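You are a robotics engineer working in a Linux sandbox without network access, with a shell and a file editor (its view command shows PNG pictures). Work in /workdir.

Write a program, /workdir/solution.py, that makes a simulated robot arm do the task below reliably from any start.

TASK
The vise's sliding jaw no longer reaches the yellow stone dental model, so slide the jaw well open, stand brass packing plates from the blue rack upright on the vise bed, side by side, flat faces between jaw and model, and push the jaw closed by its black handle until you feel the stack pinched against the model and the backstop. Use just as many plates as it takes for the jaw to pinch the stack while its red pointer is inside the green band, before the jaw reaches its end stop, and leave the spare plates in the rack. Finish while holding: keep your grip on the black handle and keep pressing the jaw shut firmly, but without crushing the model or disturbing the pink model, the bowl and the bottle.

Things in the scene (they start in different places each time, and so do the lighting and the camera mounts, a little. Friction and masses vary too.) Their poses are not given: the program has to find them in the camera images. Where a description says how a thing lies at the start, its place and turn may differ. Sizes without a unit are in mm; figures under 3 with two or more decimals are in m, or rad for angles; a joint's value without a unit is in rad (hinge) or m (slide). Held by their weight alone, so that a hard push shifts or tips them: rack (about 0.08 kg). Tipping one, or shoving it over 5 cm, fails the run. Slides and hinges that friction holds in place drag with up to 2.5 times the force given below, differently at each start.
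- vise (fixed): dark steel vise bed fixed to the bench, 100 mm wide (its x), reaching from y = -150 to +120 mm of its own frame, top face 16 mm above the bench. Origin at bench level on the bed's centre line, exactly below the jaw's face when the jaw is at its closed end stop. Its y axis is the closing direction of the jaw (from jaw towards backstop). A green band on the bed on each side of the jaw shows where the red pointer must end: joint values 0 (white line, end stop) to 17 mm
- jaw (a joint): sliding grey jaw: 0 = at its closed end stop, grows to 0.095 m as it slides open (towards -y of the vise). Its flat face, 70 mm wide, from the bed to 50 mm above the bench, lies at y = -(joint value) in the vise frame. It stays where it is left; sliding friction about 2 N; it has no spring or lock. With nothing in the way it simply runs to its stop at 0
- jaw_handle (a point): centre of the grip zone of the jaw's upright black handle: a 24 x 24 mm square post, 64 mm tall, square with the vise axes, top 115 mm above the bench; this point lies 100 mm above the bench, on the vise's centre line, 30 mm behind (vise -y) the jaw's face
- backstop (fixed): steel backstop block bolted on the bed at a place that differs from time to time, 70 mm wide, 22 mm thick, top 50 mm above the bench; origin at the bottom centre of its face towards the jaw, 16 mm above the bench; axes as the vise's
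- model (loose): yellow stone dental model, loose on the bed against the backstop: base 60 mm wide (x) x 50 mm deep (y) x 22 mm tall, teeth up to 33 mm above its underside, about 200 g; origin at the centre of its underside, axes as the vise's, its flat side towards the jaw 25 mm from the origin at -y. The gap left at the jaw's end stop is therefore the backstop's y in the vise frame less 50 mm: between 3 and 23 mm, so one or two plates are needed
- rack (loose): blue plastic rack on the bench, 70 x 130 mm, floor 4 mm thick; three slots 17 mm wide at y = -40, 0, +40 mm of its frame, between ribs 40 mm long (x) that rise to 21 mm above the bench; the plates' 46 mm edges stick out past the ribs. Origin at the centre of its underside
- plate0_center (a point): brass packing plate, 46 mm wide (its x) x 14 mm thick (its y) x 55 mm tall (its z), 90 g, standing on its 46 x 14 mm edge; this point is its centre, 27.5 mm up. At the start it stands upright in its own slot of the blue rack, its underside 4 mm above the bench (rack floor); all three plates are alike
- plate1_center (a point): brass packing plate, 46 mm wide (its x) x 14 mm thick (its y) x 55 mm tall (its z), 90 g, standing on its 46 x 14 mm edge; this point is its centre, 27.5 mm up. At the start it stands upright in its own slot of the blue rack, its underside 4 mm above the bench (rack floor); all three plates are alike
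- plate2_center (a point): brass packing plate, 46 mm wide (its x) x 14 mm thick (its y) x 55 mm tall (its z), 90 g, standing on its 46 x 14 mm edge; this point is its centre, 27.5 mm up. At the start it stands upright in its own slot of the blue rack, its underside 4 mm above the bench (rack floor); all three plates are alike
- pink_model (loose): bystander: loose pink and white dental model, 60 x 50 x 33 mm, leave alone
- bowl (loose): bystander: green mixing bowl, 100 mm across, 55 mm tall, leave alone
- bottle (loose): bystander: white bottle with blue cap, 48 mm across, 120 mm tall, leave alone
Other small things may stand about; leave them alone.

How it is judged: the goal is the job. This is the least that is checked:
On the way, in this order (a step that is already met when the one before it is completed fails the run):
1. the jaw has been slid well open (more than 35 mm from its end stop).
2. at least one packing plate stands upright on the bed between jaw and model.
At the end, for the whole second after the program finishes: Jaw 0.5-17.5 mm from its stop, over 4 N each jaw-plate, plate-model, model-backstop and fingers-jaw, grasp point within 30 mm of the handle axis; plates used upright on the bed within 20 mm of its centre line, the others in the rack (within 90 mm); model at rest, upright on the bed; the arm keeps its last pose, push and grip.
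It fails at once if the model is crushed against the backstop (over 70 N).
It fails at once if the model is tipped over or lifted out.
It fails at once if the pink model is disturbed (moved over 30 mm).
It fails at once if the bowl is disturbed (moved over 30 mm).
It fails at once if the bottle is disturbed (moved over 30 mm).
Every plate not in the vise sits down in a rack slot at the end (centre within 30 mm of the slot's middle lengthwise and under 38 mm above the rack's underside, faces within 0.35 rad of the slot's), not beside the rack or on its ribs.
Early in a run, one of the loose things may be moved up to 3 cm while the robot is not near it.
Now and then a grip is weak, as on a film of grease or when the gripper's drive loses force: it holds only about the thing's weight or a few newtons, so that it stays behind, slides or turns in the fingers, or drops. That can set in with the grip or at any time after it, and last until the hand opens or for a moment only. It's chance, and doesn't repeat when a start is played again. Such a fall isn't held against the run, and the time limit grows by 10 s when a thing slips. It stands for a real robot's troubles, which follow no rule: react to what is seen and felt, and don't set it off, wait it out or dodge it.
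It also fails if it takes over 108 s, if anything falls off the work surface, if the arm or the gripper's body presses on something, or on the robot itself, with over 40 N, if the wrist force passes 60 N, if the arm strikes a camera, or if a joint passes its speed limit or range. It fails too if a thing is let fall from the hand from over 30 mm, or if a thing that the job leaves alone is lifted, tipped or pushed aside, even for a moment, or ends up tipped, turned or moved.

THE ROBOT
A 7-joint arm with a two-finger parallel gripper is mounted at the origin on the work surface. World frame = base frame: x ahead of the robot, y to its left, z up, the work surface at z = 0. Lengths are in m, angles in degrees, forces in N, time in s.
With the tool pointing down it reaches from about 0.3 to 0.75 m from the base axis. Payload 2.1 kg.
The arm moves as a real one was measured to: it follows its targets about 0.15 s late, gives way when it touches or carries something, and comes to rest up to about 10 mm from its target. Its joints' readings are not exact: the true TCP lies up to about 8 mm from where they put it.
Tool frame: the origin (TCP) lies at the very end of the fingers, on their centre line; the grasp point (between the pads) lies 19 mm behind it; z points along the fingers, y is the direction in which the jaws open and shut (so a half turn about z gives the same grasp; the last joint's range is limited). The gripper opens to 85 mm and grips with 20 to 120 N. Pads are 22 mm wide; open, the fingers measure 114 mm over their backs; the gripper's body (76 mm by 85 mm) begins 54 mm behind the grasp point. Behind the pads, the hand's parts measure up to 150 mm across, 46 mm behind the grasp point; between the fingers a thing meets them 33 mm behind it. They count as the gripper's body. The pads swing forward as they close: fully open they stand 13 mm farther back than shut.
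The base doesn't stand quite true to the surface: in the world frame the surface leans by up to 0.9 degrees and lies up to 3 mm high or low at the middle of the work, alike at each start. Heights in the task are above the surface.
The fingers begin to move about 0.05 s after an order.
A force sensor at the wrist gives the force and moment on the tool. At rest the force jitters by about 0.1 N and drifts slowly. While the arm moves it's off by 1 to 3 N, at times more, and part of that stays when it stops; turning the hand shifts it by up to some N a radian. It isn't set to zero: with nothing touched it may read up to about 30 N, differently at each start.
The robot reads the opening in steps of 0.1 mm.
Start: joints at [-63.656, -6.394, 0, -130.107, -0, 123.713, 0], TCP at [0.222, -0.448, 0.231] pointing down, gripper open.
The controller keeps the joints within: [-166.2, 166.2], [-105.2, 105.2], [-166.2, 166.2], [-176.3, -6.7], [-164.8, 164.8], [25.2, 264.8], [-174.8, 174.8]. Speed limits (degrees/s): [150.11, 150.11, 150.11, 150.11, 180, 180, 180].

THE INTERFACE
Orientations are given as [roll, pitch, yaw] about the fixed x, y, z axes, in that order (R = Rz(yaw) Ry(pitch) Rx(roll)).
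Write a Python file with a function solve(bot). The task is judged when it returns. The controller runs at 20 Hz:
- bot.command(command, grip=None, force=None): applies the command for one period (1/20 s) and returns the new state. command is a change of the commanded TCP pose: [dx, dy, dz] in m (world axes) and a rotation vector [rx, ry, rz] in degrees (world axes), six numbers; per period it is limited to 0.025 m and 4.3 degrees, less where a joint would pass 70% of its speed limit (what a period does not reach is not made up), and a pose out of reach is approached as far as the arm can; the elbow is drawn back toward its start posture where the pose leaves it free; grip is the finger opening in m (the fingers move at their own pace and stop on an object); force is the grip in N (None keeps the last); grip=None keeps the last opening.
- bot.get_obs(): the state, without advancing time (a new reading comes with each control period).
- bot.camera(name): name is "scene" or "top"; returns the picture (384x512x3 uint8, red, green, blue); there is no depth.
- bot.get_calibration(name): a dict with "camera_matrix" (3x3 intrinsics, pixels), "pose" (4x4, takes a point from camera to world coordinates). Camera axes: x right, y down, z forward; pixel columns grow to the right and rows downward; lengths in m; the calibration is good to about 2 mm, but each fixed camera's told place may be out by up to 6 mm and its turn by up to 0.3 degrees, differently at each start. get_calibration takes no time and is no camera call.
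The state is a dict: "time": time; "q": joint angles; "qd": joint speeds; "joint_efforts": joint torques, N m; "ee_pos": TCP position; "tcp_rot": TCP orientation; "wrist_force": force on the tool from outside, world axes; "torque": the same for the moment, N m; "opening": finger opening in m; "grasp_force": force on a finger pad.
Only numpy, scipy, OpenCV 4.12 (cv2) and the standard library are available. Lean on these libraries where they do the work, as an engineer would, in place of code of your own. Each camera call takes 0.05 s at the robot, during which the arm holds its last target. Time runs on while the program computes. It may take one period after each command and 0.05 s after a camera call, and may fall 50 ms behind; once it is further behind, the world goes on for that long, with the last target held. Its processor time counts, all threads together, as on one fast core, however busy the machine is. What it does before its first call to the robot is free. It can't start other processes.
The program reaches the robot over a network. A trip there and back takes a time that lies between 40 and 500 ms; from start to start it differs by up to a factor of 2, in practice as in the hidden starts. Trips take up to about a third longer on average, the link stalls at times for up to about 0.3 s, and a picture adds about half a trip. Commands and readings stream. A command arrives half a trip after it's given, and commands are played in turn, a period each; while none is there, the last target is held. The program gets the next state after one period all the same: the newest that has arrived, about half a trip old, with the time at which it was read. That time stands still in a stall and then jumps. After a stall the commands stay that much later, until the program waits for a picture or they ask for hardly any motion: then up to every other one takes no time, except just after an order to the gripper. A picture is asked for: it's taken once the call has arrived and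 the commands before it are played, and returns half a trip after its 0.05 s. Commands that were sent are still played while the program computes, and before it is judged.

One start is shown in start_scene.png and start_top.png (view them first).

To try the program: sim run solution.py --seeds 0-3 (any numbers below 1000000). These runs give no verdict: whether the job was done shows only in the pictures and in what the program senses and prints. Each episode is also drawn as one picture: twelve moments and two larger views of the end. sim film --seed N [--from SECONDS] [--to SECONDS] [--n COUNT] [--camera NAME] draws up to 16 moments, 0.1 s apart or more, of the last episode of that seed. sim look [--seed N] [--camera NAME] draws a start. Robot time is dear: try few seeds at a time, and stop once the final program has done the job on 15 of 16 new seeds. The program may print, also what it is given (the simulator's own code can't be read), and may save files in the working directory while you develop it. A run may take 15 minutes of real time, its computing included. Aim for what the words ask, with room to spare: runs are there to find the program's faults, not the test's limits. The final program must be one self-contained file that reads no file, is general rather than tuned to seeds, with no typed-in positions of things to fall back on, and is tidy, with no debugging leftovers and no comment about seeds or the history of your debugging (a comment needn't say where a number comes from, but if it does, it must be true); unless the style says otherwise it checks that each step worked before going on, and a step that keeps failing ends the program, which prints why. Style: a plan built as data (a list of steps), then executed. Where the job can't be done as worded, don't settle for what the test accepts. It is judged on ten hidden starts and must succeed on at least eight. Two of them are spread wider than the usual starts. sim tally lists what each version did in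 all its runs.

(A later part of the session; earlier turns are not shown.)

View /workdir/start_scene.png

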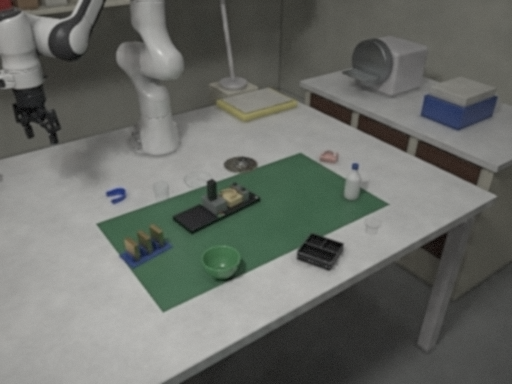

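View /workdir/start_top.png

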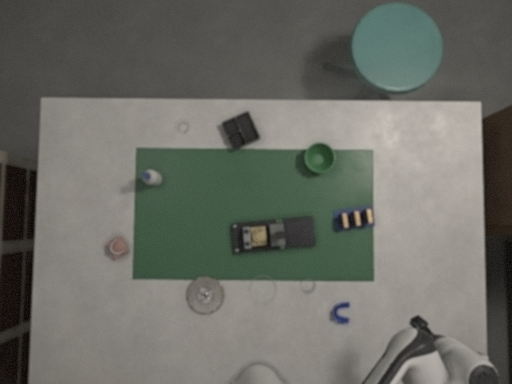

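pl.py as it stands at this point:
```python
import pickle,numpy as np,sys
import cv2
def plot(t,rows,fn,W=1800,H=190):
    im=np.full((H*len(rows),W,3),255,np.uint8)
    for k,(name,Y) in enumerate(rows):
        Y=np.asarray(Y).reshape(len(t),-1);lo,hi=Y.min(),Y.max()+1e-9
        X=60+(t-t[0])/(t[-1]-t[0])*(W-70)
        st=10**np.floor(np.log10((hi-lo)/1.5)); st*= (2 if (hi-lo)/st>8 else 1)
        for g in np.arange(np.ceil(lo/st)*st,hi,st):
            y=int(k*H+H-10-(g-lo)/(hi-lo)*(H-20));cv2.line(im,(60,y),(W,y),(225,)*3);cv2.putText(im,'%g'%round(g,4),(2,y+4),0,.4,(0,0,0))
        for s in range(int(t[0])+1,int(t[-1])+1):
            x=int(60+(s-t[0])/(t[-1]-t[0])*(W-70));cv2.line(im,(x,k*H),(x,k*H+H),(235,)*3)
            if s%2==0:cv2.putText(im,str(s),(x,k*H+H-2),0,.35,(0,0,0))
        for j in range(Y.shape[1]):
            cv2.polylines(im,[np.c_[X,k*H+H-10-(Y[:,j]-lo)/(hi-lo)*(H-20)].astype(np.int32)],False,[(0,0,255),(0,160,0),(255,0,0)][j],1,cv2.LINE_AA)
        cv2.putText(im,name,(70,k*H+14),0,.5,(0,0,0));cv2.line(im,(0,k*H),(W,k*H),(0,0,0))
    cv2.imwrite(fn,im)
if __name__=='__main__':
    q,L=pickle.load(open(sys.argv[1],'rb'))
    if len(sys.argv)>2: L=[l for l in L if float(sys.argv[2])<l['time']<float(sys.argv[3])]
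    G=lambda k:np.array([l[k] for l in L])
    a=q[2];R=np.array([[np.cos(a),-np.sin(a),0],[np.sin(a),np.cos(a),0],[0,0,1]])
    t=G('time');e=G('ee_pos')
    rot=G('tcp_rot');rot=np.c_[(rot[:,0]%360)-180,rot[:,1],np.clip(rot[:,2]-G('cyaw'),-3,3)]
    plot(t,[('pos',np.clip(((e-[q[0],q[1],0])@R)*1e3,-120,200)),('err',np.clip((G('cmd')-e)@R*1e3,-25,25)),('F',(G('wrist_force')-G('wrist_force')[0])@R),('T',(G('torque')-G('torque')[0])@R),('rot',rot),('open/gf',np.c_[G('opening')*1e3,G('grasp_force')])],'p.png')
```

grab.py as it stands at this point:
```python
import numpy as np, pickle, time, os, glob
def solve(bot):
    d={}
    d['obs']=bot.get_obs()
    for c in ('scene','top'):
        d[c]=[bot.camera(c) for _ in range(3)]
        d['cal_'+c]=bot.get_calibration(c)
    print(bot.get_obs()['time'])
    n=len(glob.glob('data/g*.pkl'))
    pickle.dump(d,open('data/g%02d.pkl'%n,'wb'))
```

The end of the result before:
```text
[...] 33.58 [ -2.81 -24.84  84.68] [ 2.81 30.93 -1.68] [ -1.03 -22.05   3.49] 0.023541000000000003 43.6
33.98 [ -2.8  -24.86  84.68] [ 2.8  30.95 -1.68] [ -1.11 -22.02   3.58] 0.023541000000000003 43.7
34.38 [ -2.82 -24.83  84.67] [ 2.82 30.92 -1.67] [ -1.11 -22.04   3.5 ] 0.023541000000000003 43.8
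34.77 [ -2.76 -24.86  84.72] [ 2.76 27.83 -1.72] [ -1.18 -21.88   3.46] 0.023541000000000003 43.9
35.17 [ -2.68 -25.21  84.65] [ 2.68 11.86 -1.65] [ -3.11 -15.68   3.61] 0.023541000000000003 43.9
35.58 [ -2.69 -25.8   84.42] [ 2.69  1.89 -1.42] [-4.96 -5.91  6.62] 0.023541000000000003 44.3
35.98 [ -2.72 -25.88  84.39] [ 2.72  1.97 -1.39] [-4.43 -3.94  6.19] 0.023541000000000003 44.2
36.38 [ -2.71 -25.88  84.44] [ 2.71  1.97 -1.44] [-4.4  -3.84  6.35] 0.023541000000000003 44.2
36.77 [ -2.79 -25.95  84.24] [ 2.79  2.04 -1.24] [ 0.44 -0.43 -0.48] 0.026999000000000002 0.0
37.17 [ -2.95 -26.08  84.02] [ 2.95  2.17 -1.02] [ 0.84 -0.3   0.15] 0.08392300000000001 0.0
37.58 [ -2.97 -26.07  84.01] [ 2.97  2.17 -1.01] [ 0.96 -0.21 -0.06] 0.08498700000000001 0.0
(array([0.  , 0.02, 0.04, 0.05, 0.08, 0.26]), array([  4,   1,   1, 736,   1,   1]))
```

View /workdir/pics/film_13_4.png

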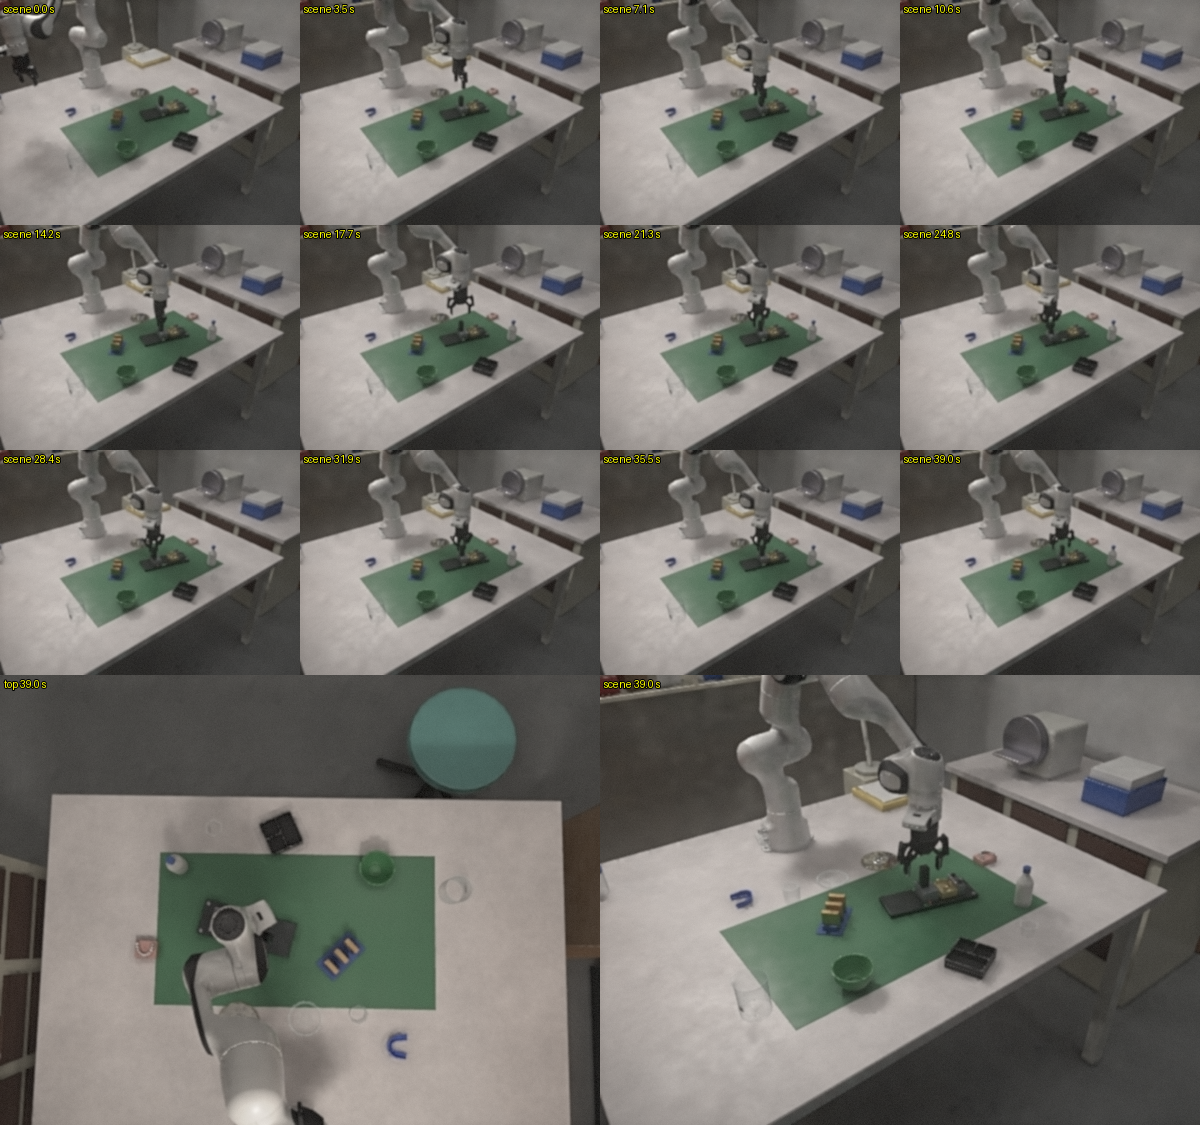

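```bash
cd /workdir; cat > solution.py <<'E'
"""Pack a dental model in a vise with brass plates and hold the jaw shut.

The top camera finds the vise and the rack by fitting box models to its picture.
Gripping and touching the jaw's handle ties the camera's frame to the arm's.
The job is a list of steps (see make_plan), each of which checks its own result.
Lengths are in m, forces in N, angles in rad.
"""
from dataclasses import dataclass
from typing import Callable

import cv2
import numpy as np
from scipy import ndimage
from scipy.optimize import least_squares
from scipy.spatial.transform import Rotation
from scipy.special import expit

# Sizes of the things.
BED_TOP = 0.016
MODEL_DEPTH = 0.050
HANDLE_WIDTH, HANDLE_TOP, HANDLE_BEHIND = 0.024, 0.115, 0.030
PLATE_WIDTH, PLATE_THICK, PLATE_TALL = 0.046, 0.014, 0.055
RACK_FLOOR, SLOTS = 0.004, (-0.040, 0.0, 0.040)
BAND = 0.017

# The robot.
PERIOD = 0.05
FULL_OPEN = 0.085
PAD_CENTRE = 0.019
REACH = (0.25, 0.85)
WRIST_RANGE = np.radians(155)
UP = np.array([0.0, 0.0, 1.0])

# How the job is done.
TRAVEL_Z = 0.150         # fingertip height that clears everything on the bench
HANDLE_Z = 0.080         # fingertip height when holding the handle
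PLATE_HOLD = 0.030       # how far the fingertips reach down a plate
PLATE_SPACING = 0.014    # room left in front of a plate when it is set down
JAW_OPEN = 0.080
GRIP_FORCE = 60.0
PRESS_FORCE = 24.0
MIN_PINCH = 0.0013       # least distance from the end stop that counts as a pinch
MAX_TRIES = 4


class StepFailed(Exception):
    """A step did not have the result it should."""


def require(condition, reason):
    if not condition:
        raise StepFailed(reason)


def turn(yaw):
    """Matrix of a turn in the bench plane."""
    return np.array([[np.cos(yaw), -np.sin(yaw)], [np.sin(yaw), np.cos(yaw)]])


def wrap(angle):
    return (angle + np.pi) % (2 * np.pi) - np.pi


def place_in(pose, x, y):
    """Bench coordinates of the point (x, y) of a frame at pose = (x, y, yaw)."""
    return pose[:2] + turn(pose[2]) @ [x, y]


# ---------------------------------------------------------------- vision

LUMA_CHROMA = np.array([[0.3, 0.59, 0.11], [1.0, 0.0, -1.0], [-0.5, 1.0, -0.5]], np.float32)
BLUR_LUMA, BLUR_CHROMA = 1.1, 2.7    # pixels


class View:
    """A picture, scaled so that the bench is white, and its camera's geometry."""

    def __init__(self, image, calibration):
        image = np.asarray(image, np.float32)
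        pixels = image.reshape(-1, 3)[::7]
        level = pixels.sum(1)
        self.rgb = image / np.median(pixels[level > np.percentile(level, 75)], axis=0)
        self.ycc = cv2.transform(self.rgb, LUMA_CHROMA)
        pose = np.asarray(calibration["pose"])
        self.eye = pose[:3, 3]
        self.matrix = np.asarray(calibration["camera_matrix"]) @ np.linalg.inv(pose)[:3]

    def project(self, xy, z):
        p = xy @ self.matrix[:, :2].T + self.matrix[:, 2] * z + self.matrix[:, 3]
        return p[..., :2] / p[..., 2:]

    def lift(self, pixel, z):
        """Bench coordinates of the point at height z that a pixel shows."""
        ray = np.linalg.solve(self.matrix[:, :3], [pixel[0], pixel[1], 1.0])
        return (self.eye + ray * (z - self.eye[2]) / ray[2])[:2]

    def sample(self, layer, xy, z):
        p = self.project(xy, z)
        return ndimage.map_coordinates(layer, [p[..., 1], p[..., 0]], order=1, mode="nearest")

    def yellowness(self):
        r, g, b = cv2.split(self.rgb)
        return np.minimum(r - b, 2.5 * (g - b)) - np.maximum(g - r, 0)

    def peaks(self, layer, size, floor, z):
        """Places within the arm's reach where a layer, averaged over size pixels, peaks."""
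        smooth = cv2.blur(layer, (size, size))
        tops = (smooth >= cv2.dilate(smooth, np.ones((size, size), np.uint8))) & (smooth > floor)
        found = [(self.lift((u, v), z), smooth[v, u]) for v, u in np.argwhere(tops)]
        return [(xy, value) for xy, value in found if REACH[0] < np.hypot(*xy) < REACH[1]]

    def outline(self, box):
        """Outline in the picture of box = (pose, centre, size, heights)."""
        pose, centre, size, heights = box
        corners = np.array([[-0.5, -0.5], [0.5, -0.5], [0.5, 0.5], [-0.5, 0.5]]) * size + centre
        corners = corners @ turn(pose[2]).T + pose[:2]
        points = np.vstack([self.project(corners, z) for z in heights])
        return points[cv2.convexHull(points.astype(np.float32), returnPoints=False)[:, 0]]

    def fit(self, boxes_of, start, region):
        """Move boxes until their blurred, flat-coloured drawing matches the picture.

        boxes_of(parameters) lists the boxes, lowest first; parameter 2 is an angle.
        Only the pixels of the box `region` count; its surroundings give the background.
        Returns the parameters, the boxes' colours (luma, chroma) and the misfit.
        """
        mask = np.zeros(self.rgb.shape[:2], np.uint8)
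        cv2.fillConvexPoly(mask, np.round(self.outline(region)).astype(np.int32), 1)
        v, u = np.nonzero(mask)
        pixels, seen = np.c_[u, v].astype(float), self.ycc[v, u]
        near_v, near_u = ndimage.distance_transform_edt(
            mask, return_distances=False, return_indices=True)
        background = cv2.blur(self.ycc, (3, 3))[near_v[v, u], near_u[v, u]]
        unit = np.full(len(start), 0.001)
        unit[2] = 0.01

        def draw(change):
            depths = []
            for box in boxes_of(start + change * unit)[::-1]:
                polygon = self.outline(box)
                edges = np.roll(polygon, -1, 0) - polygon
                normals = edges[:, ::-1] * [-1, 1] / np.linalg.norm(edges, axis=1)[:, None]
                depths.append(normals @ pixels.T - (polygon * normals).sum(1)[:, None])
            errors, colours = [], []
            for channels, blur in ((slice(0, 1), BLUR_LUMA), (slice(1, 3), BLUR_CHROMA)):
                uncovered, shares = np.ones(len(pixels)), []
                for depth in depths:
                    shares.append(expit(depth * 1.7 / blur).prod(0) * uncovered)
                    uncovered = uncovered - shares[-1]
                shares = np.array(shares)
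                wanted = seen[:, channels] - uncovered[:, None] * background[:, channels]
                colour = np.linalg.solve(shares @ shares.T + 0.01 * np.eye(len(shares)),
                                         shares @ wanted)
                errors.append(shares.T @ colour - wanted)
                colours.append(colour[::-1])
            return (np.hstack(errors) * [1, 2, 3]).ravel(), np.hstack(colours)

        best = least_squares(lambda change: draw(change)[0], np.zeros(len(start)), loss="soft_l1",
                             f_scale=0.05, max_nfev=20, xtol=1e-3, ftol=1e-4)
        return start + best.x * unit, draw(best.x)[1], 1000 * best.cost / len(pixels)


def grid(xs, ys):
    return np.stack(np.meshgrid(xs, ys), -1).reshape(-1, 2)


def vise_boxes(p):
    """p = x, y, yaw, jaw opening, gap at the end stop, the model's x, the y of its flat side."""
    jaw, gap, model_x, model_y = p[3:7]
    backstop = gap + MODEL_DEPTH + 0.011
    return [
        (p, (0, -0.015), (0.100, 0.270), (BED_TOP / 2, BED_TOP)),
        *[(p, (x, 0.110), (0.008, 0.008), (0.018,)) for x in (-0.040, 0.040)],       # bed bolts
        (p, (model_x, model_y + MODEL_DEPTH / 2), (0.060, MODEL_DEPTH), (0.038,)),
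        (p, (0, backstop), (0.070, 0.022), (0.050,)),
        *[(p, (x, backstop), (0.011, 0.011), (0.053,)) for x in (-0.020, 0.020)],    # its bolts
        (p, (0, -jaw - 0.0225), (0.070, 0.045), (0.050,)),
        (p, (0, -jaw - HANDLE_BEHIND), (HANDLE_WIDTH, HANDLE_WIDTH), (0.050, HANDLE_TOP)),
    ]


def find_vise(view):
    """The vise's parameters: the yellow model with the dark bed around it, then a fit."""
    steel = np.clip(1 - view.ycc[..., 0] / 0.8, 0, 0.4) - 3 * np.abs(view.ycc[..., 2])
    bed = np.vstack([grid(np.linspace(-0.04, 0.04, 5), np.linspace(-0.18, -0.10, 6)),
                     grid([-0.043, 0.043], np.linspace(-0.09, 0.05, 8))])
    yaws = np.radians(np.arange(-180, 180, 3))
    turned = np.array([bed @ turn(yaw).T for yaw in yaws])
    guesses = []
    for xy, yellow in view.peaks(view.yellowness(), 13, 0.08, 0.038):
        scores = view.sample(steel, xy + turned, BED_TOP).mean(1)
        guesses.append((scores.max() + min(yellow, 0.25), *xy, yaws[scores.argmax()]))
    require(guesses, "no yellow model in the picture")
    model = np.array(max(guesses)[1:])
    vise = np.r_[place_in(model, 0, -0.038), model[2], 0.005, 0.013, 0.0, 0.013]
    vise, _, misfit = view.fit(vise_boxes, vise, (vise, (0, -0.015), (0.132, 0.310), (BED_TOP,)))
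    print("vise", vise.round(4), misfit)
    require(misfit < 6 and -0.002 < vise[4] < 0.028, "the vise was not recognised")
    return vise


def rack_boxes(p):
    """p = x, y, yaw, and how far each plate sits along its slot."""
    top = RACK_FLOOR + PLATE_TALL
    return [
        (p, (0, 0), (0.070, 0.130), (RACK_FLOOR,)),
        (p, (0, 0), (0.040, 0.110), (0.021,)),
        *[(p, (x, y), (PLATE_WIDTH, PLATE_THICK), (top,)) for x, y in zip(p[3:], SLOTS)],
    ]


def is_brass(colour):
    luma, red_minus_blue, _ = colour
    return luma > 0.4 and red_minus_blue > 0.08


def find_rack(view):
    """The rack's pose and the poses of the plates that stand in it."""
    r, g, b = cv2.split(view.rgb)
    blue = np.clip((b - np.maximum(r, g)) / (b + 0.1), 0, 0.15)
    rim = np.vstack([grid([-0.030, 0.030], np.linspace(-0.06, 0.06, 9)),
                     grid(np.linspace(-0.02, 0.02, 3), [-0.06, -0.02, 0.02, 0.06])])
    shifts = grid(*[np.arange(-0.045, 0.046, 0.005)] * 2)
    guesses = []
    for xy, _ in view.peaks(blue, 25, 0.01, RACK_FLOOR):
        for yaw in np.radians(np.arange(-90, 90, 6)):
            points = xy + shifts[:, None] + rim @ turn(yaw).T
            scores = view.sample(blue, points, RACK_FLOOR).mean(1)
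            guesses.append((scores.max(), *(xy + shifts[scores.argmax()]), yaw))
    require(guesses, "no blue rack in the picture")
    rack = np.r_[max(guesses)[1:], np.zeros(3)]
    rack, colours, misfit = view.fit(rack_boxes, rack, (rack, (0, 0), (0.105, 0.170), (0.02,)))
    print("rack", rack.round(4), misfit, colours[2:].round(2).tolist(), sorted(guesses)[-1][0])
    plates = [np.r_[place_in(rack, x, y), rack[2]]
              for x, y, colour in zip(rack[3:], SLOTS, colours[2:]) if is_brass(colour)]
    require(plates, "no plates seen in the rack")
    return rack[:3], plates


# ---------------------------------------------------------------- arm

def pointing_down(yaw):
    """Hand orientation whose fingers close along the y axis of a frame turned by yaw."""
    return Rotation.from_euler("xyz", [np.pi, 0, yaw])


class Arm:
    """Smooth, force-guarded moves. Feedback takes out the arm's sag and stiction."""

    def __init__(self, bot):
        self.bot = bot
        self.state = bot.get_obs()
        self.target, self.target_rot = self.pos, self.rot    # what the controller was told
        self.aim, self.aim_rot = self.pos, self.rot          # where the hand should be
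        self.zero = np.array(self.state["wrist_force"])
        self.held = None                                     # width of the thing in hand

    @property
    def pos(self):
        return np.array(self.state["ee_pos"])

    @property
    def rot(self):
        return Rotation.from_euler("xyz", self.state["tcp_rot"], degrees=True)

    @property
    def pads(self):
        return self.pos - self.rot.apply(UP) * PAD_CENTRE

    @property
    def force(self):
        return self.state["wrist_force"] - self.zero

    def tick(self, shift=(0, 0, 0), spin=(0, 0, 0), grip=None, force=None):
        """One control period. Fails if what is held has left the fingers."""
        self.state = self.bot.command([*shift, *np.degrees(spin)], grip, force)
        self.target = self.target + shift
        self.target_rot = Rotation.from_rotvec(spin) * self.target_rot
        if self.held and abs(self.state["opening"] - self.held) > 0.004:
            self.held = None
            raise StepFailed("the grip was lost")

    def wait(self, seconds):
        """Hold still; returns the mean force reading."""
        readings, end = [], self.state["time"] + seconds
        while self.state["time"] < end:
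            self.tick()
            readings.append(self.state["wrist_force"])
        return np.mean(readings, axis=0)

    def tare(self):
        self.zero = self.wait(0.12)

    def correction(self, along=None):
        """One period's share of the position error, leaving out one direction."""
        error = self.aim - self.pos
        if along is not None:
            error -= along * (error @ along)
        return 0.1 * np.clip(error, -0.01, 0.01)

    def move(self, goal, rot=None, speed=0.3, limit=15.0, straight=False, grip=None):
        """Glide to a pose. A straight move is steered back onto its line as it goes."""
        path = np.asarray(goal) - self.aim
        spin = np.zeros(3) if rot is None else (rot * self.aim_rot.inv()).as_rotvec()
        length = np.linalg.norm(path)
        seconds = max(length / speed, np.linalg.norm(spin) / 0.95, 1.5 * np.sqrt(length), 0.2)
        u = np.linspace(0, 1, int(seconds / PERIOD) + 2)
        before = self.force
        for share in np.diff(3 * u ** 2 - 2 * u ** 3):
            steer = self.correction(path / length) if straight and length > 0 else 0
            self.aim = self.aim + share * path
            self.aim_rot = Rotation.from_rotvec(share * spin) * self.aim_rot
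            self.tick(share * path + steer, share * spin, grip)
            require(np.linalg.norm(self.force - before) < limit, "the hand ran into something")

    def settle(self, tolerance=0.0015, patience=1.5):
        """Let the arm catch up, then nudge it until it is where it should be."""
        self.wait(0.25)
        for _ in range(int(patience / PERIOD)):
            twist = (self.aim_rot * self.rot.inv()).as_rotvec()
            if np.linalg.norm(self.aim - self.pos) < tolerance and np.linalg.norm(twist) < 0.03:
                break
            self.tick(self.correction(), 0.05 * np.clip(twist, -0.1, 0.1))
        require(np.linalg.norm(self.aim - self.pos) < 0.008, "the arm cannot reach its place")

    def rise(self, z, speed=0.2, grip=None):
        if self.aim[2] < z:
            self.move([*self.aim[:2], z], speed=speed, limit=25.0, straight=True, grip=grip)

    def hand_yaw(self, xy, yaw):
        """yaw or its half turn: the nearer one that the wrist can take above xy."""
        now = self.aim_rot.as_euler("xyz")[2]
        bearing = np.arctan2(xy[1], xy[0])
        options = [a for a in (yaw, yaw + np.pi) if abs(wrap(a - bearing)) < WRIST_RANGE]
        return min(options, key=lambda a: abs(wrap(a - bearing) - wrap(now - bearing)))

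    def touch_down(self, lowest, speed=0.03):
        """Lower the hand until it rests lightly on something; returns the fingertips' height."""
        self.tare()
        while self.force[2] < 3.5:
            require(self.pos[2] > lowest and self.aim[2] > lowest - 0.03, "nothing to touch")
            self.aim = self.aim - UP * speed * PERIOD
            self.tick(self.correction(UP) - UP * speed * PERIOD)
        height = self.pos[2]
        self.move(np.r_[self.aim[:2], height], limit=30.0)
        return min(height, self.pos[2])

    def relax(self):
        """Accept where the hand has been pushed to, and stop pulling against that."""
        self.aim = self.target
        self.move(self.pos, limit=50.0)

    def fingers(self, opening, force=None):
        """Order the fingers and wait until they stand still."""
        self.held = None
        self.tick(grip=opening, force=force)
        start = still_since = self.state["time"]
        last = self.state["opening"]
        while abs(last - opening) > 0.002 and self.state["time"] < start + 2.0:
            self.tick()
            if abs(self.state["opening"] - last) > 0.0003:
                last, still_since = self.state["opening"], self.state["time"]
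            if self.state["time"] > max(still_since + 0.15, start + 0.5):
                break

    def grasp(self, width, force=GRIP_FORCE):
        self.fingers(0.0, force)
        opening = self.state["opening"]
        require(abs(opening - width) < 0.003, f"the fingers closed to {1000 * opening:.1f} mm")
        self.held = opening

    def press(self, direction, force, reach):
        """Slide along a direction until the thing in hand resists steadily with a force."""
        start, recent = self.target, []
        for _ in range(int(12 / PERIOD)):
            missing = force + self.force @ direction
            recent = recent[-7:] + [(missing, self.pads @ direction)]
            errors, places = np.array(recent).T
            if len(recent) == 8 and np.abs(errors).max() < 3.0 and np.ptp(places) < 0.0003:
                return
            require((self.target - start) @ direction < reach, "nothing resists the push")
            self.tick(direction * np.clip(1e-4 * missing, -0.002, 0.002))
        raise StepFailed("the push does not come to rest")


# ---------------------------------------------------------------- the job

class Job:
    """What is known of the scene, and the actions that the plan's steps call."""

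    def __init__(self, bot):
        self.bot = bot
        self.arm = Arm(bot)
        self.vise = None            # parameters of vise_boxes, as the camera sees them
        self.offset = np.zeros(3)   # from the camera's frame to the arm's
        self.stop = None            # the pads' place along the vise at the jaw's end stop
        self.stack = []             # y of each plate that stands in the vise
        self.slot = None            # y at which the latest plate was set down
        self.attempt = 0            # how often the current step has failed

    def at(self, xy, z):
        """Where the arm finds a point that the camera sees."""
        return np.r_[xy, z] + self.offset

    def axis(self, index):
        return np.r_[turn(self.vise[2])[:, index], 0]

    def handle(self, z):
        return self.at(place_in(self.vise, 0, -self.vise[3] - HANDLE_BEHIND), z)

    def look(self):
        return View(self.bot.camera("top"), self.bot.get_calibration("top"))

    def survey(self):
        self.vise = find_vise(self.look())

    def approach_handle(self, yaw, opening):
        arm = self.arm
        arm.rise(self.handle(HANDLE_TOP + 0.02)[2])
        arm.move(self.handle(TRAVEL_Z), pointing_down(yaw), grip=opening)
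        arm.move(self.handle(HANDLE_TOP + 0.01))
        arm.settle(0.004)
        arm.move(self.handle(HANDLE_Z), straight=True)
        arm.settle(0.003)
        arm.tare()

    def let_go(self, opening=0.055):
        self.arm.held = None
        self.arm.relax()
        self.arm.fingers(opening)

    def feel_centre_line(self):
        """Grip the handle from its sides: the hand is drawn onto the vise's centre line."""
        arm, across = self.arm, self.axis(0)
        self.approach_handle(arm.hand_yaw(self.handle(0), self.vise[2] - np.pi / 2), FULL_OPEN)
        arm.grasp(HANDLE_WIDTH, 30.0)
        self.offset += across * ((arm.pads - self.handle(0)) @ across)
        self.let_go()

    def feel_height(self):
        """Touch the handle's top with the closed fingers."""
        arm = self.arm
        arm.move(self.handle(HANDLE_TOP + 0.025), straight=True)
        arm.fingers(0.0, 20.0)
        self.offset[2] = arm.touch_down(HANDLE_TOP - 0.02) - HANDLE_TOP
        arm.rise(self.handle(HANDLE_TOP + 0.02)[2])

    def take_handle(self):
        """Grip the handle from front and back, so that pushing does not rely on friction."""
        bearing = np.arctan2(self.vise[1], self.vise[0])
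        yaw = bearing + wrap(2 * (self.vise[2] - bearing)) / 2
        self.approach_handle(yaw, 0.075 if self.stop is None else 0.055)
        self.arm.grasp(HANDLE_WIDTH)

    def jaw_in_hand(self):
        return self.stop - self.arm.pads @ self.axis(1)

    def feel_end_stop(self):
        """Push the empty jaw home: all later openings are measured from here."""
        along = self.axis(1)
        self.arm.press(along, PRESS_FORCE, 0.10)
        self.stop = self.arm.pads @ along
        self.vise[3] = 0.0
        self.offset += along * (self.stop - self.handle(0) @ along)
        print("offset", self.offset.round(4))

    def open_jaw(self):
        arm = self.arm
        arm.aim = arm.target
        arm.move(arm.pos - self.axis(1) * (JAW_OPEN + 0.004 - self.jaw_in_hand()),
                 speed=0.07, limit=50.0)
        arm.wait(0.35)
        self.vise[3] = self.jaw_in_hand()
        require(self.vise[3] > JAW_OPEN - 0.012, "the jaw did not slide open")
        self.let_go()
        arm.rise(self.handle(TRAVEL_Z)[2])

    def pick_plate(self):
        arm = self.arm
        _, plates = find_rack(self.look())
        plate = min(plates, key=lambda p: np.hypot(*p[:2]))
        top = RACK_FLOOR + PLATE_TALL
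        rot = pointing_down(arm.hand_yaw(plate, plate[2] + np.pi / 2))
        arm.move(self.at(plate[:2], TRAVEL_Z), rot, grip=0.072)
        arm.move(self.at(plate[:2], top + 0.015))
        arm.settle()
        arm.move(self.at(plate[:2], top - PLATE_HOLD), speed=0.05, limit=6.0, straight=True)
        arm.settle()
        arm.grasp(PLATE_WIDTH)
        print("grasp", (arm.pos - arm.aim).round(4), arm.state["opening"])
        arm.rise(arm.aim[2] + 0.025, speed=0.04)
        arm.rise(self.at(plate[:2], TRAVEL_Z + 0.01)[2])

    def place_plate(self):
        arm = self.arm
        front = self.stack[-1] - PLATE_THICK / 2 if self.stack else self.vise[6]
        self.slot = front - PLATE_SPACING - PLATE_THICK / 2
        xy = place_in(self.vise, 0, self.slot)
        standing = BED_TOP + PLATE_TALL - PLATE_HOLD
        rot = pointing_down(arm.hand_yaw(xy, self.vise[2] + np.pi / 2))
        arm.move(self.at(xy, TRAVEL_Z + 0.01), rot, speed=0.25)
        arm.move(self.at(xy, standing + 0.065))
        arm.settle()
        arm.move(self.at(xy, standing + 0.025), speed=0.06, limit=8.0, straight=True)
        height = arm.touch_down(self.at(xy, standing - 0.02)[2])
        print("placed", height - self.at(xy, standing)[2], (arm.pos - arm.aim).round(4))
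        arm.fingers(0.066)
        arm.rise(self.at(xy, TRAVEL_Z)[2])

    def check_plate(self):
        arm = self.arm
        arm.move(np.r_[turn(-0.6) @ arm.aim[:2], arm.aim[2]])
        arm.wait(0.2)
        self.look()
        self.stack.append(self.slot)
        arm.move(self.handle(TRAVEL_Z))

    def clamp(self):
        arm = self.arm
        arm.press(self.axis(1), PRESS_FORCE, self.vise[3] + 0.07)
        self.vise[3] = self.jaw_in_hand()
        print("pinch", self.vise[3], "gap", len(self.stack) * PLATE_THICK - self.vise[3], self.vise[4:])


@dataclass
class Step:
    name: str
    action: Callable


def solve(bot):
    job = Job(bot)
    job.survey()
    count = 1 if job.vise[4] < 0.013 else 2
    plan = [job.feel_centre_line, job.feel_height, job.take_handle, job.feel_end_stop, job.open_jaw]
    plan += [job.pick_plate, job.place_plate, job.check_plate] * count + [job.take_handle, job.clamp]
    for action in plan:
        action()
        print(round(job.arm.state["time"], 1), action.__name__)
E
cat > wrap.txt <<'E'

_solve = solve
def solve(bot):
    import pickle, glob, traceback
    L=[];I=[]
    class P:
        cmd=np.array(bot.get_obs()['ee_pos']);cyaw=bot.get_obs()['tcp_rot'][2]
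        def command(s,c,g=None,f=None):
            g=HOOK(L,g)
            o=bot.command(c,g,f);s.cmd=s.cmd+c[:3];s.cyaw+=c[5];L.append(dict(o,cmd=s.cmd,cyaw=s.cyaw));return o
        def camera(s,n):
            im=bot.camera(n);I.append((n,im,bot.get_calibration(n),bot.get_obs()['time']));return im
        def __getattr__(s,k): return getattr(bot,k)
    try: _solve(P())
    except Exception: print(traceback.format_exc())
    n=len(glob.glob('data/r*.pkl'));print('log',n)
    pickle.dump((I,L),open('data/r%03d.pkl'%n,'wb'))
def HOOK(L,g): return g
E
cat > dev.sh <<'E'
cat solution.py wrap.txt $2 > dev.py; sim run dev.py --seeds $1
E
python3 - <<'E'
s=open('pl.py').read()
s=s.replace("q,L=pickle.load(open(sys.argv[1],'rb'))","q,L=pickle.load(open('data/r%03d.pkl'%int(sys.argv[1]),'rb'));q=[.5,0,0]").replace("-120,200","-400,300")
open('pl.py','w').write(s)
E
cat > t2.py <<'E'
from solution import *
import pickle,time
np.set_printoptions(suppress=True,linewidth=200)
for i in range(12):
    d=pickle.load(open('data/g%02d.pkl'%i,'rb'))
    v=View(d['top'][0],d['cal_top']);t=time.process_time()
    find_vise(v);t1=time.process_time();r,p=find_rack(v);print(i,len(p),t1-t,time.process_time()-t1)
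E
OMP_NUM_THREADS=1 OPENBLAS_NUM_THREADS=1 python3 t2.py
```

```text
vise [ 0.4656  0.1693 -0.2959  0.0078  0.0258 -0.0018  0.0224] 2.013056945491944
rack [ 0.5614 -0.2996  0.3236  0.0009 -0.0013 -0.0003] 2.085834209552625 [[0.85, 0.46, 0.07], [0.88, 0.44, 0.05], [0.9, 0.4, 0.05]] 0.1102443
0 3 0.33753524 0.3971894989999999
vise [ 0.6154  0.0992  0.2714  0.0039  0.0142 -0.0012  0.0115] 1.3973478560614576
rack [ 0.5937 -0.1815 -0.3835  0.0018  0.0005  0.0018] 0.88771575577661 [[0.7, 0.48, 0.03], [0.7, 0.49, 0.03], [0.7, 0.45, 0.03]] 0.116665676
1 3 0.16319229700000015 0.17992451799999998
vise [ 0.5158  0.186  -0.2457  0.0028  0.0237 -0.0028  0.0192] 1.5655561289372433
rack [ 0.5091 -0.2482  0.0853 -0.0009 -0.0017  0.0016] 1.6249176711011597 [[0.77, 0.5, 0.05], [0.78, 0.48, 0.05], [0.8, 0.42, 0.04]] 0.10555421
2 3 0.42457111000000003 0.13508062899999995
vise [0.4504 0.1681 0.0478 0.0037 0.0153 0.0033 0.0129] 2.2384506263477757
rack [ 0.4357 -0.1561 -0.1565 -0.0009  0.0001 -0.0006] 1.6997071610409826 [[0.72, 0.45, 0.04], [0.79, 0.47, 0.05], [0.81, 0.42, 0.03]] 0.12274288
3 3 0.2029628520000002 0.476200623
vise [ 0.562   0.1722 -0.259   0.006   0.0116  0.0019  0.0096] 0.9424365453567931
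rack [ 0.483  -0.1094  0.785   0.0032  0.0036  0.0015] 0.7968099371064765 [[0.68, 0.31, 0.04], [0.68, 0.37, 0.05], [0.78, 0.39, 0.05]] 0.1329159
4 3 0.21116898600000011 0.13933133899999994
vise [ 0.4625  0.2489 -0.1317  0.0017  0.0176 -0.0043  0.0144] 1.8856669363700789
rack [ 0.577  -0.2233 -0.2896  0.0014  0.0011  0.0027] 1.6484902528672574 [[0.73, 0.44, 0.06], [0.72, 0.45, 0.06], [0.71, 0.39, 0.05]] 0.11238371
5 3 0.3198213980000002 0.221766868
vise [ 0.5943  0.1653 -0.0639  0.0012  0.0167 -0.0006  0.0151] 1.1486843560364135
rack [ 0.6429 -0.2488 -0.6943 -0.0003 -0.0018  0.0004] 0.46639925966652235 [[0.71, 0.33, 0.03], [0.77, 0.41, 0.05], [0.73, 0.36, 0.04]] 0.092091635
6 3 0.19927210399999984 0.1259345540000001
vise [ 0.5301  0.1813  0.1755  0.0048  0.0115 -0.0036  0.0093] 0.8919831687245122
rack [ 0.471  -0.2878 -0.317   0.0001 -0.0012 -0.0015] 2.497162616900777 [[0.87, 0.38, 0.06], [0.82, 0.4, 0.04], [0.74, 0.33, 0.03]] 0.10694526
7 3 0.2383012209999995 0.45817458700000024
vise [ 0.6462  0.122  -0.1694  0.0026  0.0225  0.0042  0.0207] 1.713884002329163
rack [ 0.4166 -0.2417  0.2845  0.0001 -0.0027 -0.0006] 1.3631907903976572 [[0.72, 0.45, 0.06], [0.69, 0.43, 0.05], [0.75, 0.46, 0.06]] 0.12872687
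8 3 0.2689281580000005 0.20737586799999974
vise [ 0.6165  0.1151  0.1675 -0.0003  0.0245 -0.0041  0.0213] 1.297907690624524
rack [ 0.6292 -0.2616 -0.4102  0.0025  0.0028  0.0028] 1.415513795686365 [[0.76, 0.45, 0.05], [0.75, 0.44, 0.05], [0.72, 0.37, 0.04]] 0.10213859
9 3 0.34090767800000066 0.5346268759999999
vise [ 0.6595  0.1981 -0.2059  0.0068  0.0086 -0.0019  0.007 ] 1.3704071270828302
rack [ 0.5346 -0.2108 -0.3418  0.0029  0.0037  0.0011] 1.3581646403418228 [[0.85, 0.51, 0.05], [0.85, 0.52, 0.05], [0.84, 0.48, 0.05]] 0.110314175
10 3 0.36098623599999957 0.29814463500000077
vise [ 0.4152  0.2323 -0.2835  0.01    0.0221  0.0042  0.0199] 1.2805892341971914
rack [ 0.5335 -0.3111 -0.285   0.0021 -0.0009  0.0015] 1.2449231536692122 [[0.45, 0.28, 0.04], [0.57, 0.34, 0.03], [0.51, 0.28, 0.03]] 0.13044819
11 3 0.3634754029999998 0.3881222530000006
```

```bash
cd /workdir; sh dev.sh 4-5; python3 pl.py 1
```

View /workdir/p.png

```text
seed 4: ran (44.41 s, 0.4 s of it while the program computed)
  peaks (forces smoothed over 0.04 s; joint_speed as a share of its limit): {'wrist_N': 26.03, 'joint_speed': 0.66}
  printed:
    vise [ 0.562   0.1722 -0.259   0.0059  0.0116  0.0019  0.0096] 0.9486482992074384
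    6.2 feel_centre_line
    9.1 feel_height
    14.7 take_handle
    offset [0.0093 0.0037 0.0065]
    16.5 feel_end_stop
    19.9 open_jaw
    rack [ 0.4833 -0.1094  0.7838  0.0041  0.0051  0.0013] 1.6615318571340634 [[0.93, 0.46, 0.07], [0.88, 0.47, 0.07], [0.87, 0.4, 0.05]] 0.13078895
    grasp [ 0.0018 -0.0002 -0.0007] 0.044954
    27.1 pick_plate
    placed -0.0010204362994904112 [ 0.0024  0.0005 -0.0001]
    32.8 place_plate
    35.3 check_plate
    39.6 take_handle
    pinch 0.003637328902653836 gap 0.010362671097346164 [0.01158085 0.00191805 0.00959515]
    43.0 clamp
    log 0
seed 5: ran (61.45 s, 0.7 s of it while the program computed)
  peaks (forces smoothed over 0.04 s; joint_speed as a share of its limit): {'wrist_N': 25.55, 'joint_speed': 0.64}
  printed:
    vise [ 0.4624  0.2489 -0.1317  0.0017  0.0176 -0.0043  0.0145] 1.883196734138192
    6.2 feel_centre_line
    8.9 feel_height
    12.8 take_handle
    offset [0.0049 0.0069 0.006 ]
    14.3 feel_end_stop
    17.6 open_jaw
    rack [ 5.775e-01 -2.234e-01 -2.894e-01  1.000e-04 -8.000e-04  6.000e-04] 0.7219395867571212 [[0.63, 0.33, 0.03], [0.61, 0.36, 0.04], [0.6, 0.33, 0.03]] 0.119822785
    grasp [ 0.0019 -0.0003 -0.0001] 0.044821
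    25.5 pick_plate
    placed -0.0024034358188967445 [0.0022 0.0011 0.    ]
    32.8 place_plate
    35.1 check_plate
    rack [ 0.5774 -0.2232 -0.2876 -0.0006 -0.0016  0.0028] 0.7054390340820873 [[0.54, 0.3, 0.03], [0.58, 0.34, 0.04], [0.29, -0.27, -0.07]] 0.13015133
    grasp [ 0.0014 -0.0003  0.0007] 0.044821
    42.7 pick_plate
    placed -0.0018310941421802174 [ 0.0025  0.0012 -0.0001]
    50.1 place_plate
    52.4 check_plate
    57.0 take_handle
    pinch 0.017415398810183058 gap 0.010584601189816942 [ 0.01763456 -0.00428698  0.0144967 ]
    59.9 clamp
    log 1
seed 4 drawn, picture: /workdir/pics/film_15_4.png
seed 5 drawn, picture: /workdir/pics/film_15_5.png
2 run
```

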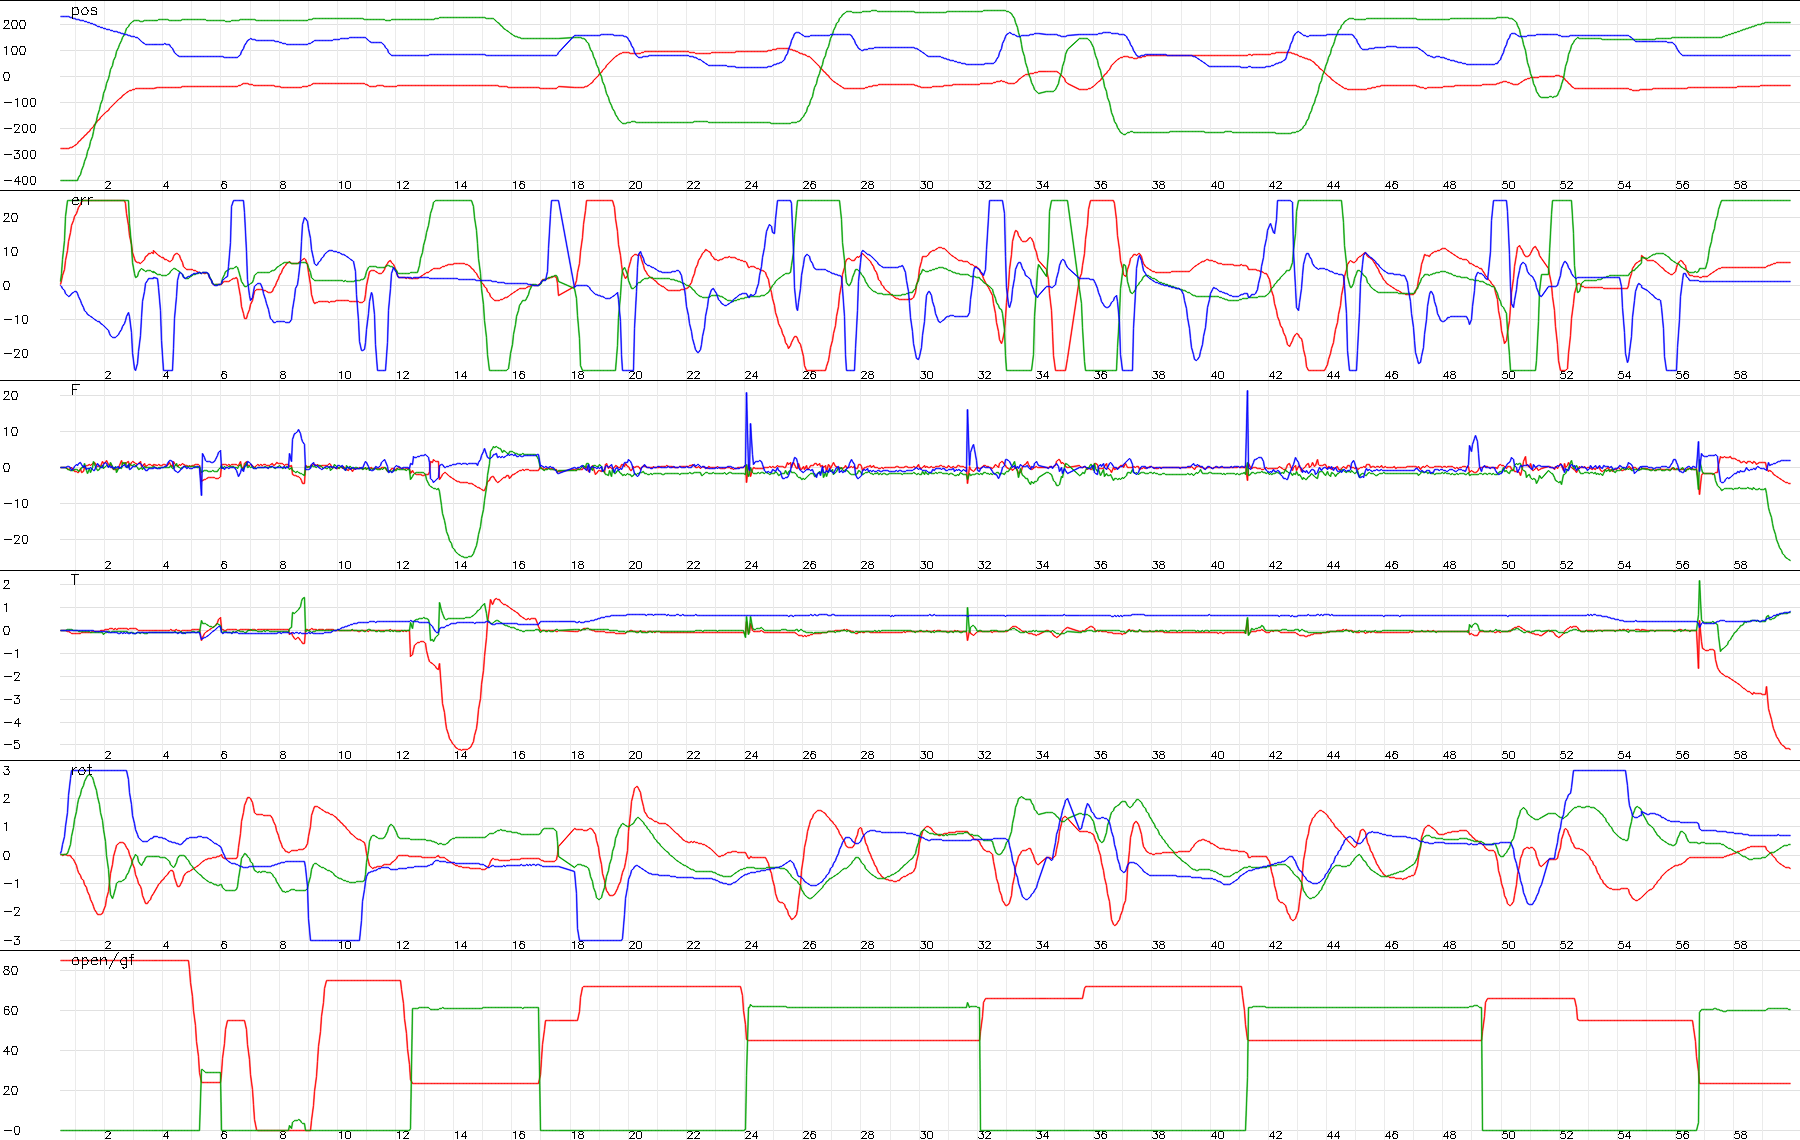

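```bash
cd /workdir; cat > sh.py <<'E'
import pickle,sys,cv2,numpy as np
from solution import *
rows=[]
for n in sys.argv[1:]:
    I,L=pickle.load(open('data/r%03d.pkl'%int(n),'rb'))
    v0=View(*I[0][1:3]);p=find_vise(v0)
    row=[]
    for nm,im,cal,t in I:
        if nm!='top':continue
        v=View(im,cal)
        g=np.stack(np.meshgrid(np.arange(-.09,.09,.0008),np.arange(.14,-.17,-.0008)),-1)@turn(p[2]).T+p[:2]
        uv=v.project(g,.05).astype(np.float32)
        c=np.clip(cv2.remap(v.rgb,uv[...,0],uv[...,1],cv2.INTER_CUBIC)*240,0,255).astype(np.uint8)[...,::-1].copy()
        cv2.putText(c,'%s %.1f'%(n,t),(2,14),0,.5,(0,255,255));row.append(c)
    rows.append(row)
m=min(8,max(map(len,rows)))
cv2.imwrite('s.png',np.vstack([np.hstack((r+[r[0]*0]*m)[:m]) for r in rows]))
E
python3 sh.py 0 1
```

View /workdir/s.png

View /workdir/pics/film_15_5.png

```text
vise [ 0.562   0.1722 -0.259   0.0059  0.0116  0.0019  0.0096] 0.9486482992074384
vise [ 0.4624  0.2489 -0.1317  0.0017  0.0176 -0.0043  0.0145] 1.883196734138192
```

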